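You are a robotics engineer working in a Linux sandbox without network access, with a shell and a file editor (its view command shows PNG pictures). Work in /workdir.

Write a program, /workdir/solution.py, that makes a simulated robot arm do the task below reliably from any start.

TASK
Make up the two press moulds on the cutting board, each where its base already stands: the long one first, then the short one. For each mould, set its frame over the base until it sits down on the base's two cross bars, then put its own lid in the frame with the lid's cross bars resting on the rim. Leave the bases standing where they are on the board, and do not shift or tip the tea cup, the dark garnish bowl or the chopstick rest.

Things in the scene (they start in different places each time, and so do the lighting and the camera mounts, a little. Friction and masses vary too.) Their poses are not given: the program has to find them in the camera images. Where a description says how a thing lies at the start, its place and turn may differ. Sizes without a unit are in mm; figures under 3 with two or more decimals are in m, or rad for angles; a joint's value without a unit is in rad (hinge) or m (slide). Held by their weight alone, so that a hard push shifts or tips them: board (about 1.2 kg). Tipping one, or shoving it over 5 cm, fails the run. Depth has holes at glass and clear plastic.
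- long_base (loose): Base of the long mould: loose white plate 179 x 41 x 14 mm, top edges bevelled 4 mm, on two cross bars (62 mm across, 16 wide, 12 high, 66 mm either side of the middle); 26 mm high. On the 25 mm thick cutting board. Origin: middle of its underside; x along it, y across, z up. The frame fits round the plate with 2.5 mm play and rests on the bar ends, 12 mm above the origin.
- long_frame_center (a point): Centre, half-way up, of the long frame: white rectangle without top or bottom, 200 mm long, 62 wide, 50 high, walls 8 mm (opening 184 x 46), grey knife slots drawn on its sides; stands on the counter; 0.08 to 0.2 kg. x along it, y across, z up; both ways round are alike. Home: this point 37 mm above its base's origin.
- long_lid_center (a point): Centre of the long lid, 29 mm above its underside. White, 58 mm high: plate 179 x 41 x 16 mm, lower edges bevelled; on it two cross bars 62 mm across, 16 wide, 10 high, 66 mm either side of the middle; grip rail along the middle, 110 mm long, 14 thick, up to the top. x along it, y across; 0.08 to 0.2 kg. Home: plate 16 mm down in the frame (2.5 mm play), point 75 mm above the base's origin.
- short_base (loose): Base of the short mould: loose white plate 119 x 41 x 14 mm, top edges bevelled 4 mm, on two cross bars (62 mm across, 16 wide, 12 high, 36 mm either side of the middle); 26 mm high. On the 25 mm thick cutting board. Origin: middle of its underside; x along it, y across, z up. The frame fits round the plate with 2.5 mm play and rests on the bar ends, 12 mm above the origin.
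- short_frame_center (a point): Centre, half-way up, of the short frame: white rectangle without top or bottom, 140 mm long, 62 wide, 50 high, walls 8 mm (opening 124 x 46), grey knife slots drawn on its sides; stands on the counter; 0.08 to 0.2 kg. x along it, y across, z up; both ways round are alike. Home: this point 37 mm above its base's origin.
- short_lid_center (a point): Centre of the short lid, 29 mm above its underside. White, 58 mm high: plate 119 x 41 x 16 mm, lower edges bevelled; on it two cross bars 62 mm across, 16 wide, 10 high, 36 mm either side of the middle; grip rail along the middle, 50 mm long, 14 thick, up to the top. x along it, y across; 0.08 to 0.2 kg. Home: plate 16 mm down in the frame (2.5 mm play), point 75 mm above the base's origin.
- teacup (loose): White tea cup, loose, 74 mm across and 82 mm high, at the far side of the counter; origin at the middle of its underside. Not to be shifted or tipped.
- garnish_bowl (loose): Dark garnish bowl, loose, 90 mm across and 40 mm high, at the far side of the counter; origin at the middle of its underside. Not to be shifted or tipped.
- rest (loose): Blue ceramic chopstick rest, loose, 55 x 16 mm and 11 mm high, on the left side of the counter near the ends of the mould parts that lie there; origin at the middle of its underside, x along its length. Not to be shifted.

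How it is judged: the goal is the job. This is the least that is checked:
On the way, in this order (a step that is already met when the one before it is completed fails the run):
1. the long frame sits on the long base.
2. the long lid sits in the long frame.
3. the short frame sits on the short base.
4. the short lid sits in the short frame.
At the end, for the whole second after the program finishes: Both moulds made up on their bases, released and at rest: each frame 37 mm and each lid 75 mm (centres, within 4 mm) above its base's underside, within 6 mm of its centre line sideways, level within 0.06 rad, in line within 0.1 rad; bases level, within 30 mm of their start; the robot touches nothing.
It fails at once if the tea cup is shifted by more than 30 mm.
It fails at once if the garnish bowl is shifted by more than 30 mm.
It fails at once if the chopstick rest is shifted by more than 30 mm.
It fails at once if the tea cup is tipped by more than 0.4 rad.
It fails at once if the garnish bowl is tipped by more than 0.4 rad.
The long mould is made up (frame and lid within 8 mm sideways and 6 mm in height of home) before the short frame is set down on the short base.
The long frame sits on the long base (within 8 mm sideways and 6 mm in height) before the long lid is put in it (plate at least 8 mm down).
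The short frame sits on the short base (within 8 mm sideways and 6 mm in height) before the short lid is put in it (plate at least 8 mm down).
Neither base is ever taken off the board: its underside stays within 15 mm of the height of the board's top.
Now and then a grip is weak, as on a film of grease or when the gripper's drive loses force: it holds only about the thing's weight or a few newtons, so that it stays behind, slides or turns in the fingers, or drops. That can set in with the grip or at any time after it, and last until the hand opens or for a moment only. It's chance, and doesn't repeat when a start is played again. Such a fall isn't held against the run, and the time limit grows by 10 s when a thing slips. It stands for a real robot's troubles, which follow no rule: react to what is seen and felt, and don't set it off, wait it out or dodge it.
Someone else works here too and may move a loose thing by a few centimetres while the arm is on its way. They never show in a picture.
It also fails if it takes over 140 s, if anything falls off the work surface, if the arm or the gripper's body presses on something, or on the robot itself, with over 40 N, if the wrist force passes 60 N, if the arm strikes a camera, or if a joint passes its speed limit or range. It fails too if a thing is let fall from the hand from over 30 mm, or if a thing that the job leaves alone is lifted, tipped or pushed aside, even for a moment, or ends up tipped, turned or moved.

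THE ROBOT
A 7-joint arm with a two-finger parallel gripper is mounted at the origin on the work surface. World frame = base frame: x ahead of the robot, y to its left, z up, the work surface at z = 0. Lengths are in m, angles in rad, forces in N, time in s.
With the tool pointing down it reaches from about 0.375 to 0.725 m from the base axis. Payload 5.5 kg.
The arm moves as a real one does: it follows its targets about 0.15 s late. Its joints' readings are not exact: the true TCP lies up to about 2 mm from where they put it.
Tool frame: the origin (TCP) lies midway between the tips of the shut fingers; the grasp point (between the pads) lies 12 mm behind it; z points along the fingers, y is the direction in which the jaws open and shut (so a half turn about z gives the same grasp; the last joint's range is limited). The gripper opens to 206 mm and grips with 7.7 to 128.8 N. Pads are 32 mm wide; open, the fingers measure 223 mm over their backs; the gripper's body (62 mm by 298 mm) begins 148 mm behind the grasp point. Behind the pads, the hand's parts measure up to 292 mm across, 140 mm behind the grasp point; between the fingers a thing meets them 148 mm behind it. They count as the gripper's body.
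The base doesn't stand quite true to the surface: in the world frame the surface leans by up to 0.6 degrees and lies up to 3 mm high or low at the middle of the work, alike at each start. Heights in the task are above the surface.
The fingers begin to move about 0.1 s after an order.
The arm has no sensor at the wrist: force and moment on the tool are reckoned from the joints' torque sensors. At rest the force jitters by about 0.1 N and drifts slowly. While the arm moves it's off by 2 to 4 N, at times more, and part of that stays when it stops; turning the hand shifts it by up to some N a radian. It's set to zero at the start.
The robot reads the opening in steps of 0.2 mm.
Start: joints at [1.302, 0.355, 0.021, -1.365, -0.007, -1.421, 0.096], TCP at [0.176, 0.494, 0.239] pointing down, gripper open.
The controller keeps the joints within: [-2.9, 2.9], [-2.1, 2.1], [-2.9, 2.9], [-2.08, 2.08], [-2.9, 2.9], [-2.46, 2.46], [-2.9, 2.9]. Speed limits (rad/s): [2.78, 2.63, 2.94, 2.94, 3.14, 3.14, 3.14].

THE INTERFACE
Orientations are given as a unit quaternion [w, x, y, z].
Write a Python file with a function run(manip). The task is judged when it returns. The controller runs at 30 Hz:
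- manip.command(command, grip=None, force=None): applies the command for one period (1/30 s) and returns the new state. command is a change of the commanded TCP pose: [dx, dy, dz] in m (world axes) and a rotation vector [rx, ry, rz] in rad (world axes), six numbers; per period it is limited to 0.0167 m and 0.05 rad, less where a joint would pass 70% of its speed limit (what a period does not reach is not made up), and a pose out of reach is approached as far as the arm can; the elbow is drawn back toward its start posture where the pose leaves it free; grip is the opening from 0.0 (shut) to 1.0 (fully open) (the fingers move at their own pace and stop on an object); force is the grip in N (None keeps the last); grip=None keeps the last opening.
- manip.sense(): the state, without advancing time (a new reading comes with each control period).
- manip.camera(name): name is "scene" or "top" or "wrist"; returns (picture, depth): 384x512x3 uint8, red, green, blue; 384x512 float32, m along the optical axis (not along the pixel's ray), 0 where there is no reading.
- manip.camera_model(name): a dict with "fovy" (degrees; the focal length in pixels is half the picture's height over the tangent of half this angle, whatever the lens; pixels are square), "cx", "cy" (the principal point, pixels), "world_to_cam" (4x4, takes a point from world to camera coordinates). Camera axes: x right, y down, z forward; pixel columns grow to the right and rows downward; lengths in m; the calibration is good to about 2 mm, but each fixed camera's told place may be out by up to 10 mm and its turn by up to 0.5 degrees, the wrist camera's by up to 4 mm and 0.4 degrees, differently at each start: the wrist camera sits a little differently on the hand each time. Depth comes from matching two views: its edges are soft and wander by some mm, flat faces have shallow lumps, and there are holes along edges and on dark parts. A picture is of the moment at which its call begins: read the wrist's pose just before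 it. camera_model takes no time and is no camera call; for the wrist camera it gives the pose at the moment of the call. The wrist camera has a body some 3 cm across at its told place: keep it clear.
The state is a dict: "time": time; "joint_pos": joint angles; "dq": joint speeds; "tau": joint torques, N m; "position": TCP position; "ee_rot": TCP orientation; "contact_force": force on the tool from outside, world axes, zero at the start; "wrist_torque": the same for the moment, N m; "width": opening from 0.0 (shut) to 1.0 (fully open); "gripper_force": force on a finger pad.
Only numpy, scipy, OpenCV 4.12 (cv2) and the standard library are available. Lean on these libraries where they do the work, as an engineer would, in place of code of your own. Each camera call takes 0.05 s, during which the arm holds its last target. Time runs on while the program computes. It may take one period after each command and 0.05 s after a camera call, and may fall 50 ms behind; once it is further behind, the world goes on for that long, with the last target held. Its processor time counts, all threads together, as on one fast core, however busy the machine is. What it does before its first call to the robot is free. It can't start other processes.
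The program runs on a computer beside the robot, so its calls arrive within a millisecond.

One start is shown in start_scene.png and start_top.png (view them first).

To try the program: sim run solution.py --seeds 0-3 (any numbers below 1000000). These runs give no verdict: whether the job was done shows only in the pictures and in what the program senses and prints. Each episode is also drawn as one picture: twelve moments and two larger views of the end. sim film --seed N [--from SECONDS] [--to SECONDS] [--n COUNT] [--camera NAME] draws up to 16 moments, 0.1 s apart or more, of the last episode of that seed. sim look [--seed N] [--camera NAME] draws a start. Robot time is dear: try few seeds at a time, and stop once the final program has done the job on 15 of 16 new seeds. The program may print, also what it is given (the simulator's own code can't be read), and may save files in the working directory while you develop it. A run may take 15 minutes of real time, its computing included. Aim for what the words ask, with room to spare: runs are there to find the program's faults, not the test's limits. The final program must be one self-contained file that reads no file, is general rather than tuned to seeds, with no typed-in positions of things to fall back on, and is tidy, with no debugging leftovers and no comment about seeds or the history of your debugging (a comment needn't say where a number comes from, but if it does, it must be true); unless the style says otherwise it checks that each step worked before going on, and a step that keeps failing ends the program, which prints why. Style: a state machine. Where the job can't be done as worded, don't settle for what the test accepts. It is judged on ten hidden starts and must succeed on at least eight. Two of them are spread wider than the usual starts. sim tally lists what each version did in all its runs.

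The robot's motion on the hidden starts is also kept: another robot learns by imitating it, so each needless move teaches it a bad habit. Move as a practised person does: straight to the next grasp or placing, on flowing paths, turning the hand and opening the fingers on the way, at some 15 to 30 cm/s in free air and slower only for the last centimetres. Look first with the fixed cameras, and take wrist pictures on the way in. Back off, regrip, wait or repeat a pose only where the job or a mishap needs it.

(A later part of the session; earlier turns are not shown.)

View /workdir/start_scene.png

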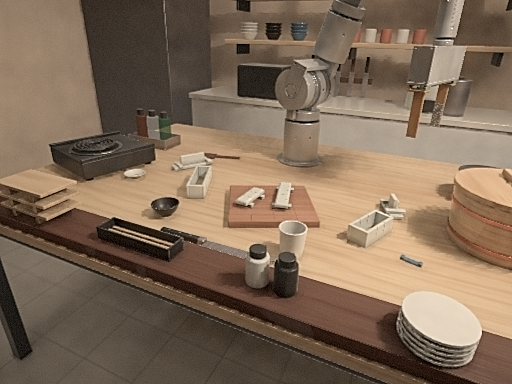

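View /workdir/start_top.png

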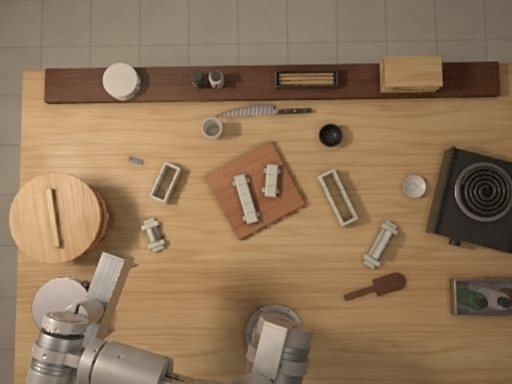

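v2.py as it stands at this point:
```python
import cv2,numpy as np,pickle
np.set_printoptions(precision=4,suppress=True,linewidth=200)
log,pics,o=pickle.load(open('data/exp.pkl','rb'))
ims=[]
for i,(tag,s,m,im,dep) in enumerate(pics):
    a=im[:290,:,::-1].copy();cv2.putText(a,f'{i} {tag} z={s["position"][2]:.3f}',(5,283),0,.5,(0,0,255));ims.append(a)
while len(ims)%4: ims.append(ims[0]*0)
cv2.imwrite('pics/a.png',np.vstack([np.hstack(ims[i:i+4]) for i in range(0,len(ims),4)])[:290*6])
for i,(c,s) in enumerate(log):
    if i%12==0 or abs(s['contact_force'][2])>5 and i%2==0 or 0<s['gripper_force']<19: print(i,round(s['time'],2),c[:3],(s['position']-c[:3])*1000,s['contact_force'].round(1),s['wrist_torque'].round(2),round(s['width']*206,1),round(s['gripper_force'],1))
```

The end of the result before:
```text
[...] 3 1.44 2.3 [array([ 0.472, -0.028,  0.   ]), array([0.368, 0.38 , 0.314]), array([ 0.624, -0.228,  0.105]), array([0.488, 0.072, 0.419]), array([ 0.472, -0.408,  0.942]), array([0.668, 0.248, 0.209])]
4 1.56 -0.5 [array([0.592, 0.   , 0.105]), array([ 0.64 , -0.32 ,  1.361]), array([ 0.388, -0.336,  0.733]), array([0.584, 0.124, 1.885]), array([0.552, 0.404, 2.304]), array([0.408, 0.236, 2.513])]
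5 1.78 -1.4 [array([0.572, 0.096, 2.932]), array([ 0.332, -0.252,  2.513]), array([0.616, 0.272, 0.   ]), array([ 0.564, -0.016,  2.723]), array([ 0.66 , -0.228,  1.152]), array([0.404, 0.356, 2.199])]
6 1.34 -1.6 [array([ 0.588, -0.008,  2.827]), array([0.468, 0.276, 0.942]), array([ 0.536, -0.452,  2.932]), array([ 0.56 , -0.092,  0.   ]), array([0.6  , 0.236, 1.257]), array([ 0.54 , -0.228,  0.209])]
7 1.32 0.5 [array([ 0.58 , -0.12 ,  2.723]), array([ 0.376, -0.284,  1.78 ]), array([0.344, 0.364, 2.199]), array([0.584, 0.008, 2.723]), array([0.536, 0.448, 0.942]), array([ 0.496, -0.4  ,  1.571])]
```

```bash
cd /workdir; cat > ev.py <<'E'
import pickle,sys
for n in sys.argv[1:]:
    print('#####',n);print('\n'.join(pickle.load(open(f'logs/{n}.pkl','rb'))[2]))
E
sim run dev.py --seeds 0; python3 ev.py 0
```

```text
seed 0: ran (29.08 s, 0.8 s of it while the program computed)
  peaks (forces smoothed over 0.04 s; joint_speed as a share of its limit): {'wrist_N': 30.94, 'joint_speed': 0.27}
  printed:
    27.8 s, short lid: it slipped from the fingers
    stopped: let_go
    log 0
seed 0 drawn, picture: /workdir/pics/film_10_0.png
1 run
##### 0
0.00 == survey long frame z 238.1 w 206.0 f 0.0
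0.05 == approach long frame z 238.1 w 206.0 f 0.0
3.73 pic2 approach track 0.100/0.050 [356.7, -270.2, -5.9, 1.0, -0.1, -71.8] ag 0.96 seen 0.99 True hand [ 381. -155.  212.]
4.15 pic3 approach track 0.100/0.050 [356.0, -269.6, -5.9, 0.5, -0.0, -71.7] ag 0.98 seen 1.00 True hand [ 363. -243.  174.]
4.50 pic4 approach track 0.100/0.050 [356.0, -269.4, -5.8, 0.8, -0.1, -71.8] ag 0.98 seen 0.87 True hand [ 358. -269.  123.]
5.28 == grasp long frame z 32.6 w 81.9 f 0.0
5.75 == carry long frame z 21.3 w 62.1 f 14.0
6.28 pic5 carry track_held 0.100/0.050 [1.3, 0.4, -27.2, 0.8, 0.0, 0.1] ag 0.96 seen 0.68 True hand [ 355. -267.   77.]
7.00 pic6 carry track_held 0.100/0.050 [1.4, 0.5, -27.3, 0.8, -0.1, 0.2] ag 0.97 seen 0.69 True hand [ 407. -130.  133.]
7.00 pic6 carry track 0.090/0.026 [442.9, -1.9, 20.8, 0.3, -0.4, -0.0] ag 0.81 seen 0.57 True hand [ 407. -130.  133.]
7.38 pic7 carry track_held 0.100/0.050 [1.4, 0.4, -27.1, 0.8, -0.2, 0.1] ag 0.96 seen 0.68 True hand [431. -49. 133.]
7.38 pic7 carry track 0.090/0.026 [443.1, -3.5, 20.4, 0.5, -0.5, -0.3] ag 0.88 seen 0.37 True hand [431. -49. 133.]
7.73 pic8 carry track_held 0.100/0.050 [1.3, 0.4, -27.2, 0.7, 0.2, 0.1] ag 0.97 seen 0.68 True hand [438. -13. 131.]
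7.73 pic8 carry track 0.090/0.026 [443.3, -4.1, 20.2, 0.5, -0.3, -0.1] ag 0.78 seen 0.96 True hand [438. -13. 131.]
8.12 == set_down long frame z 88.5 w 62.1 f 14.0
9.02 == release long frame z 59.1 w 62.1 f 14.0
9.38 pic9 release track 0.100/0.050 [443.8, -4.0, 32.2, 0.4, -0.3, -0.1] ag 0.91 seen 0.70 True hand [439.  -5.  60.]
9.38 == approach long lid z 60.0 w 70.0 f 0.0
10.80 pic10 approach track 0.090/0.058 [544.4, 436.5, -3.7, 0.2, -0.4, 17.1] ag 0.86 seen 0.84 True hand [514. 264. 164.]
11.32 pic11 approach track 0.090/0.058 [545.5, 435.8, -4.2, 0.4, -0.4, 17.3] ag 0.93 seen 0.71 True hand [538. 387. 164.]
11.73 pic12 approach track 0.090/0.058 [546.1, 435.3, -4.6, 0.2, -0.3, 17.6] ag 0.92 seen 0.87 True hand [545. 432. 133.]
12.58 == grasp long lid z 37.5 w 44.0 f 0.0
13.12 == carry long lid z 27.9 w 14.0 f 14.0
13.65 pic13 carry track_held 0.090/0.058 [0.5, 0.3, -32.1, 0.3, -0.3, -0.0] ag 0.91 seen 0.49 True hand [547. 432.  82.]
14.87 pic14 carry track_held 0.090/0.058 [0.5, 0.4, -32.2, 0.3, -0.4, -0.1] ag 0.93 seen 0.49 True hand [477. 156. 137.]
14.87 pic14 carry track 0.100/0.050 [445.0, -4.5, 31.8, 0.5, -0.2, -0.1] ag 0.94 seen 0.63 True hand [477. 156. 137.]
15.28 pic15 carry track_held 0.090/0.058 [0.5, 0.3, -32.1, 0.2, -0.3, -0.2] ag 0.94 seen 0.49 True hand [457.  60. 137.]
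15.28 pic15 carry track 0.100/0.050 [444.4, -3.8, 32.0, 0.8, -0.4, -0.1] ag 0.98 seen 0.68 True hand [457.  60. 137.]
15.67 pic16 carry track_held 0.090/0.058 [0.6, 0.2, -32.2, 0.1, -0.3, -0.1] ag 0.93 seen 0.50 True hand [447.   8. 137.]
15.67 pic16 carry track 0.100/0.050 [443.6, -4.7, 31.7, -0.6, -0.4, 0.0] ag 0.98 seen 0.35 True hand [447.   8. 137.]
16.02 == set_down long lid z 124.9 w 14.0 f 14.0
16.92 == release long lid z 98.2 w 14.0 f 14.0
17.32 pic17 release track 0.090/0.058 [444.1, -4.3, 66.5, 0.2, -0.3, 0.5] ag 0.58 seen 0.62 True hand [439.  -3. 100.]
17.32 == approach short frame z 99.8 w 30.0 f 0.0
18.13 pic18 approach track 0.070/0.050 [381.0, 281.7, -4.3, -0.2, -0.2, -2.1] ag 0.94 seen 0.65 True hand [427. 114. 163.]
18.68 pic19 approach track 0.070/0.050 [382.6, 282.8, -5.1, 0.6, -0.3, -2.2] ag 0.95 seen 1.00 True hand [394. 241. 163.]
19.07 pic20 approach track 0.070/0.050 [383.1, 282.4, -5.3, -0.1, -0.3, -2.1] ag 0.98 seen 0.99 True hand [387. 281. 126.]
19.88 == grasp short frame z 31.4 w 81.9 f 0.0
20.35 == carry short frame z 23.2 w 62.1 f 14.0
20.92 pic21 carry track_held 0.070/0.050 [0.5, 0.2, -28.6, -0.1, -0.5, -0.3] ag 0.95 seen 0.73 True hand [383. 282.  85.]
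20.92 pic21 carry track 0.060/0.026 [500.0, 135.8, 19.7, 0.5, -0.4, -6.2] ag 0.87 seen 0.97 True hand [383. 282.  85.]
21.13 pic22 carry track_held 0.070/0.050 [0.7, 0.1, -28.6, -0.1, -0.5, -0.4] ag 0.96 seen 0.74 True hand [398. 268. 114.]
21.13 pic22 carry track 0.060/0.026 [499.5, 135.5, 19.8, 0.6, -0.4, -6.4] ag 0.88 seen 0.98 True hand [398. 268. 114.]
21.55 pic23 carry track_held 0.070/0.050 [0.6, 0.1, -28.7, 0.2, -0.6, -0.3] ag 0.96 seen 0.73 True hand [457. 193. 135.]
21.55 pic23 carry track 0.060/0.026 [498.7, 135.3, 20.2, 0.5, -0.2, -6.2] ag 0.85 seen 0.96 True hand [457. 193. 135.]
21.97 pic24 carry track_held 0.070/0.050 [0.8, 0.2, -28.6, 0.3, -0.5, -0.2] ag 0.94 seen 0.74 True hand [490. 144. 130.]
21.97 pic24 carry track 0.060/0.026 [498.7, 134.6, 20.5, 0.0, -0.4, -5.7] ag 0.85 seen 0.74 True hand [490. 144. 130.]
22.35 == set_down short frame z 88.5 w 62.1 f 14.0
23.25 == release short frame z 60.9 w 62.1 f 14.0
23.62 pic25 release track 0.070/0.050 [499.1, 135.2, 32.5, 0.1, -0.4, -5.7] ag 0.89 seen 0.73 True hand [496. 135.  61.]
23.62 == approach short lid z 60.9 w 70.0 f 0.0
25.00 pic26 approach track 0.060/0.058 [570.1, -319.7, -5.3, 0.4, -0.1, -9.0] ag 0.86 seen 0.87 True hand [ 543. -135.  164.]
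25.58 pic27 approach track 0.060/0.058 [568.4, -320.4, -5.0, 0.1, -0.1, -9.1] ag 0.87 seen 0.81 True hand [ 566. -273.  164.]
25.97 pic28 approach track 0.060/0.058 [568.1, -320.5, -4.6, 0.3, -0.2, -8.7] ag 0.96 seen 0.88 True hand [ 571. -314.  132.]
26.82 == grasp short lid z 37.0 w 44.0 f 0.0
27.35 == carry short lid z 27.2 w 14.0 f 14.0
27.78 == let_go short lid z 59.8 w 8.4 f 0.0
```

```bash
cd /workdir; cat > pl.py <<'E'
import pickle,sys,numpy as np,cv2
log,pics,ev=pickle.load(open(f'logs/{sys.argv[1]}.pkl','rb'))
t=np.array([l[3]['time'] for l in log]);p=np.array([l[3]['position'] for l in log])
v=np.gradient(p,t,axis=0);F=np.array([l[3]['contact_force'] for l in log])
rows=[('speed/hspeed .35',[np.linalg.norm(v,axis=1),np.linalg.norm(v[:,:2],axis=1)],0,.35),('z .25',[p[:,2]],0,.25),('Fz -10..40',[F[:,2]],-10,40),('width,gripF',[np.array([l[3]['width']*206 for l in log]),np.array([l[3]['gripper_force']*4 for l in log])],0,100),('q7',[np.array([l[3]['joint_pos'][6] for l in log])],-3,3)]
W=1900;im=np.full((200*len(rows),W,3),255,np.uint8)
for k in range(int(t[-1])+1): x=int(k/t[-1]*W);cv2.line(im,(x,0),(x,9999),(225,)*3);cv2.putText(im,str(k),(x,995),0,.4,(0,0,0))
for i,(n,ys,a,b) in enumerate(rows):
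    cv2.putText(im,n,(5,i*200+15),0,.5,(0,0,0));cv2.line(im,(0,i*200+199),(W,i*200+199),(0,0,0))
    for y,c in zip(ys,((200,0,0),(0,0,220))): cv2.polylines(im,[np.c_[t/t[-1]*W,i*200+199-np.clip((y-a)/(b-a),0,1)*199].astype(np.int32)],False,c)
cv2.imwrite('pics/a.png',im)
if len(sys.argv)>2:
  for l in log:
    s=l[3]
    if float(sys.argv[2])<s['time']<float(sys.argv[3]): print(round(s['time'],2),l[0],(s['position']*1000).round(1),s['contact_force'].round(1),s['wrist_torque'].round(2),round(s['width']*206,1),round(s['gripper_force'],1))
E
python3 pl.py 0 27.1 28;python3 pl.py 0 8 9.4
```

View /workdir/pics/a.png

View /workdir/pics/film_10_0.png

```text
27.12 grasp [ 567.9 -320.3   27.8] [ 7.2 -8.1 -0.4] [-1.38 -1.19 -0.48] 23.2 0.0
27.15 grasp [ 568.1 -320.4   27.7] [ 7.2 -8.2 -0.3] [-1.39 -1.2  -0.49] 20.8 0.0
27.18 grasp [ 568.2 -320.4   27.6] [ 7.2 -7.9 -0.1] [-1.33 -1.21 -0.47] 18.7 0.0
27.22 grasp [ 568.2 -320.5   27.5] [ 7.1 -7.7 -0.2] [-1.31 -1.2  -0.47] 16.8 0.0
27.25 grasp [ 568.1 -320.4   27.4] [ 7.2 -8.5  0.3] [-1.49 -1.22 -0.48] 15.0 0.3
27.28 grasp [ 568.1 -320.4   27.3] [ 6.7 -5.7 12.8] [-0.75 -1.16 -0.49] 14.0 13.9
27.32 grasp [ 568.1 -320.5   27.2] [ 2.3 -2.4 26.4] [ 0.31  0.05 -0.52] 14.0 14.0
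27.35 grasp [ 568.1 -320.5   27.2] [ 1.  -1.8 28.8] [ 0.52  0.61 -0.53] 14.0 14.0
27.38 carry [ 568.2 -320.5   27.2] [ 1.2 -1.2 28.4] [ 0.69  0.53 -0.53] 14.0 14.0
27.42 carry [ 568.2 -320.6   27.2] [ 0.1 -1.1 30.4] [ 0.72  0.74 -0.5 ] 14.0 14.0
27.45 carry [ 568.3 -320.6   27.1] [ 0.2 -0.9 31.1] [ 0.77  0.79 -0.5 ] 14.0 14.0
27.48 carry [ 568.3 -320.6   27. ] [ 4.9 -7.1 -1. ] [-1.22 -0.92 -0.47] 14.0 6.5
27.52 carry [ 568.4 -320.6   27. ] [ 6.3 -7.7 -1. ] [-1.33 -1.07 -0.48] 14.0 4.5
27.55 carry [ 568.5 -320.5   27.4] [ 8.9 -8.6 -1.6] [-1.45 -1.41 -0.47] 14.0 4.2
27.58 carry [ 567.3 -319.9   28.3] [ 8.1 -8.4 -3. ] [-1.45 -1.31 -0.47] 14.0 4.1
27.62 carry [ 565.5 -318.9   30.4] [ 6.5 -7.7 -4.4] [-1.41 -1.1  -0.45] 14.0 4.1
27.65 carry [ 563.8 -318.1   34. ] [ 5.7 -7.9 -4.8] [-1.46 -1.01 -0.45] 14.0 4.1
27.68 carry [ 562.9 -317.6   39. ] [ 5.3 -8.  -5. ] [-1.49 -0.95 -0.46] 14.0 4.1
27.72 carry [ 562.9 -317.7   45.1] [ 6.2 -7.8 -3.6] [-1.41 -1.09 -0.47] 14.0 4.1
27.75 carry [ 563.6 -318.1   52.2] [ 6.2 -8.4 -2.1] [-1.44 -1.07 -0.46] 13.9 4.0
27.78 carry [ 564.6 -318.5   59.8] [ 5.9 -8.2 -0.6] [-1.45 -1.01 -0.43] 8.4 0.0
8.02 carry [441.9  -3.8 101. ] [ 6.9 -7.  -1. ] [-1.13 -1.19 -0.43] 62.1 14.0
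8.05 carry [441.6  -3.3  96.5] [ 7.5 -6.2 -1.6] [-1.05 -1.27 -0.44] 62.1 14.0
8.08 carry [441.2  -3.   92.3] [ 7.2 -5.8 -1.9] [-1.   -1.21 -0.42] 62.1 14.0
8.12 carry [440.9  -3.   88.5] [ 6.9 -6.4 -2.2] [-1.1  -1.18 -0.42] 62.1 14.0
8.15 set_down [440.6  -3.2  85.3] [ 6.6 -6.5 -2.3] [-1.1  -1.15 -0.41] 62.1 14.0
8.18 set_down [440.4  -3.7  82.7] [ 6.6 -6.8 -2.3] [-1.16 -1.13 -0.41] 62.1 14.0
8.22 set_down [440.5  -4.4  80.7] [ 5.9 -6.9 -1.7] [-1.15 -1.02 -0.38] 62.1 14.0
8.25 set_down [440.7  -4.9  79.2] [ 5.6 -8.  -1.2] [-1.28 -0.97 -0.37] 62.1 14.0
8.28 set_down [441.2  -5.1  78. ] [ 5.9 -7.3 -0.8] [-1.17 -1.   -0.37] 62.1 14.0
8.32 set_down [441.8  -5.2  76.9] [ 5.9 -7.3 -0.3] [-1.17 -0.99 -0.37] 62.1 14.0
8.35 set_down [442.4  -5.1  75.9] [ 6.1 -8.  -0.1] [-1.28 -1.05 -0.39] 62.1 14.0
8.38 set_down [442.9  -5.   74.9] [ 5.9 -7.4 -0.1] [-1.21 -1.   -0.38] 62.1 14.0
8.42 set_down [443.2  -4.9  73.8] [ 5.8 -7.3 -0.2] [-1.2  -0.97 -0.36] 62.1 14.0
8.45 set_down [443.3  -4.7  72.5] [ 6.4 -7.  -0.1] [-1.15 -1.07 -0.39] 62.1 14.0
8.48 set_down [443.3  -4.6  71.2] [ 7.1 -7.5 -0.5] [-1.24 -1.19 -0.43] 62.1 14.0
8.52 set_down [443.1  -4.5  69.7] [ 6.9 -7.3 -0.7] [-1.22 -1.16 -0.43] 62.1 14.0
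8.55 set_down [442.8  -4.5  68.3] [ 6.8 -6.5 -1. ] [-1.07 -1.15 -0.41] 62.1 14.0
8.58 set_down [442.6  -4.4  66.9] [ 6.8 -6.9 -1.6] [-1.18 -1.13 -0.42] 62.1 14.0
8.62 set_down [442.2  -4.4  65.5] [ 6.7 -7.7 -1.7] [-1.28 -1.14 -0.43] 62.1 14.0
8.65 set_down [441.9  -4.4  64.3] [ 6.5 -7.4 -1.3] [-1.2  -1.1  -0.41] 62.1 14.0
8.68 set_down [441.7  -4.5  63.3] [ 6.3 -7.2 -1.7] [-1.21 -1.07 -0.4 ] 62.1 14.0
8.72 set_down [441.6  -4.5  62.5] [ 6.6 -7.2 -1.2] [-1.21 -1.11 -0.42] 62.1 14.0
8.75 set_down [441.6  -4.5  61.9] [ 6.8 -6.8 -1.5] [-1.15 -1.14 -0.42] 62.1 14.0
8.78 set_down [441.7  -4.5  61.4] [ 7.  -7.1 -1.3] [-1.19 -1.15 -0.43] 62.1 14.0
8.82 set_down [441.8  -4.5  61. ] [ 6.6 -6.7 -1.4] [-1.13 -1.11 -0.41] 62.1 14.0
8.85 set_down [442.1  -4.4  60.7] [ 6.7 -6.8 -1.1] [-1.13 -1.12 -0.41] 62.1 14.0
8.88 set_down [442.2  -4.4  60.4] [ 6.7 -6.6 -1.2] [-1.12 -1.13 -0.4 ] 62.1 14.0
8.92 set_down [442.4  -4.4  60.1] [ 6.7 -6.9 -0.9] [-1.15 -1.12 -0.41] 62.1 14.0
8.95 set_down [442.4  -4.4  59.7] [ 6.  -7.2 -0.1] [-1.23 -1.04 -0.4 ] 62.1 14.0
8.98 set_down [442.5  -4.4  59.4] [ 4.3 -4.6 13.2] [-0.6  -0.54 -0.38] 62.1 14.0
9.02 set_down [442.5  -4.2  59.1] [ 2.4 -2.4 19.8] [ 0.12 -0.13 -0.36] 62.1 14.0
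9.05 release [442.5  -4.2  58.9] [ 4.9 -5.1 28.3] [-0.54 -0.72 -0.45] 62.1 14.0
9.08 release [442.5  -4.2  58.9] [ 7.5 -3.1 25.6] [ 0.15 -1.49 -0.46] 62.1 14.0
9.12 release [442.4  -4.2  58.9] [11.1 -5.1 16.5] [-0.46 -2.49 -0.5 ] 62.1 14.0
9.15 release [442.2  -4.2  58.9] [ 4.9 -7.6 -0.5] [-1.24 -0.88 -0.39] 64.8 0.0
9.18 release [442.   -4.3  58.9] [ 4.2 -7.7 -0.8] [-1.25 -0.82 -0.4 ] 67.4 0.0
9.22 release [442.   -4.4  58.9] [ 6.5 -7.3  0.6] [-1.2  -1.07 -0.39] 68.7 0.0
9.25 release [441.9  -4.4  59. ] [ 6.7 -7.2  0.9] [-1.19 -1.1  -0.39] 69.4 0.0
9.28 release [441.7  -4.5  59. ] [ 6.1 -7.3  0.7] [-1.2  -1.03 -0.39] 69.7 0.0
9.32 release [441.6  -4.6  59.1] [ 6.9 -7.   0.3] [-1.14 -1.13 -0.39] 69.8 0.0
9.35 release [440.8  -4.7  59.3] [ 8.  -7.  -0.7] [-1.17 -1.31 -0.44] 69.8 0.0
9.38 release [439.3  -4.8  60. ] [ 7.1 -6.8 -2.6] [-1.2  -1.2  -0.43] 70.0 0.0
```

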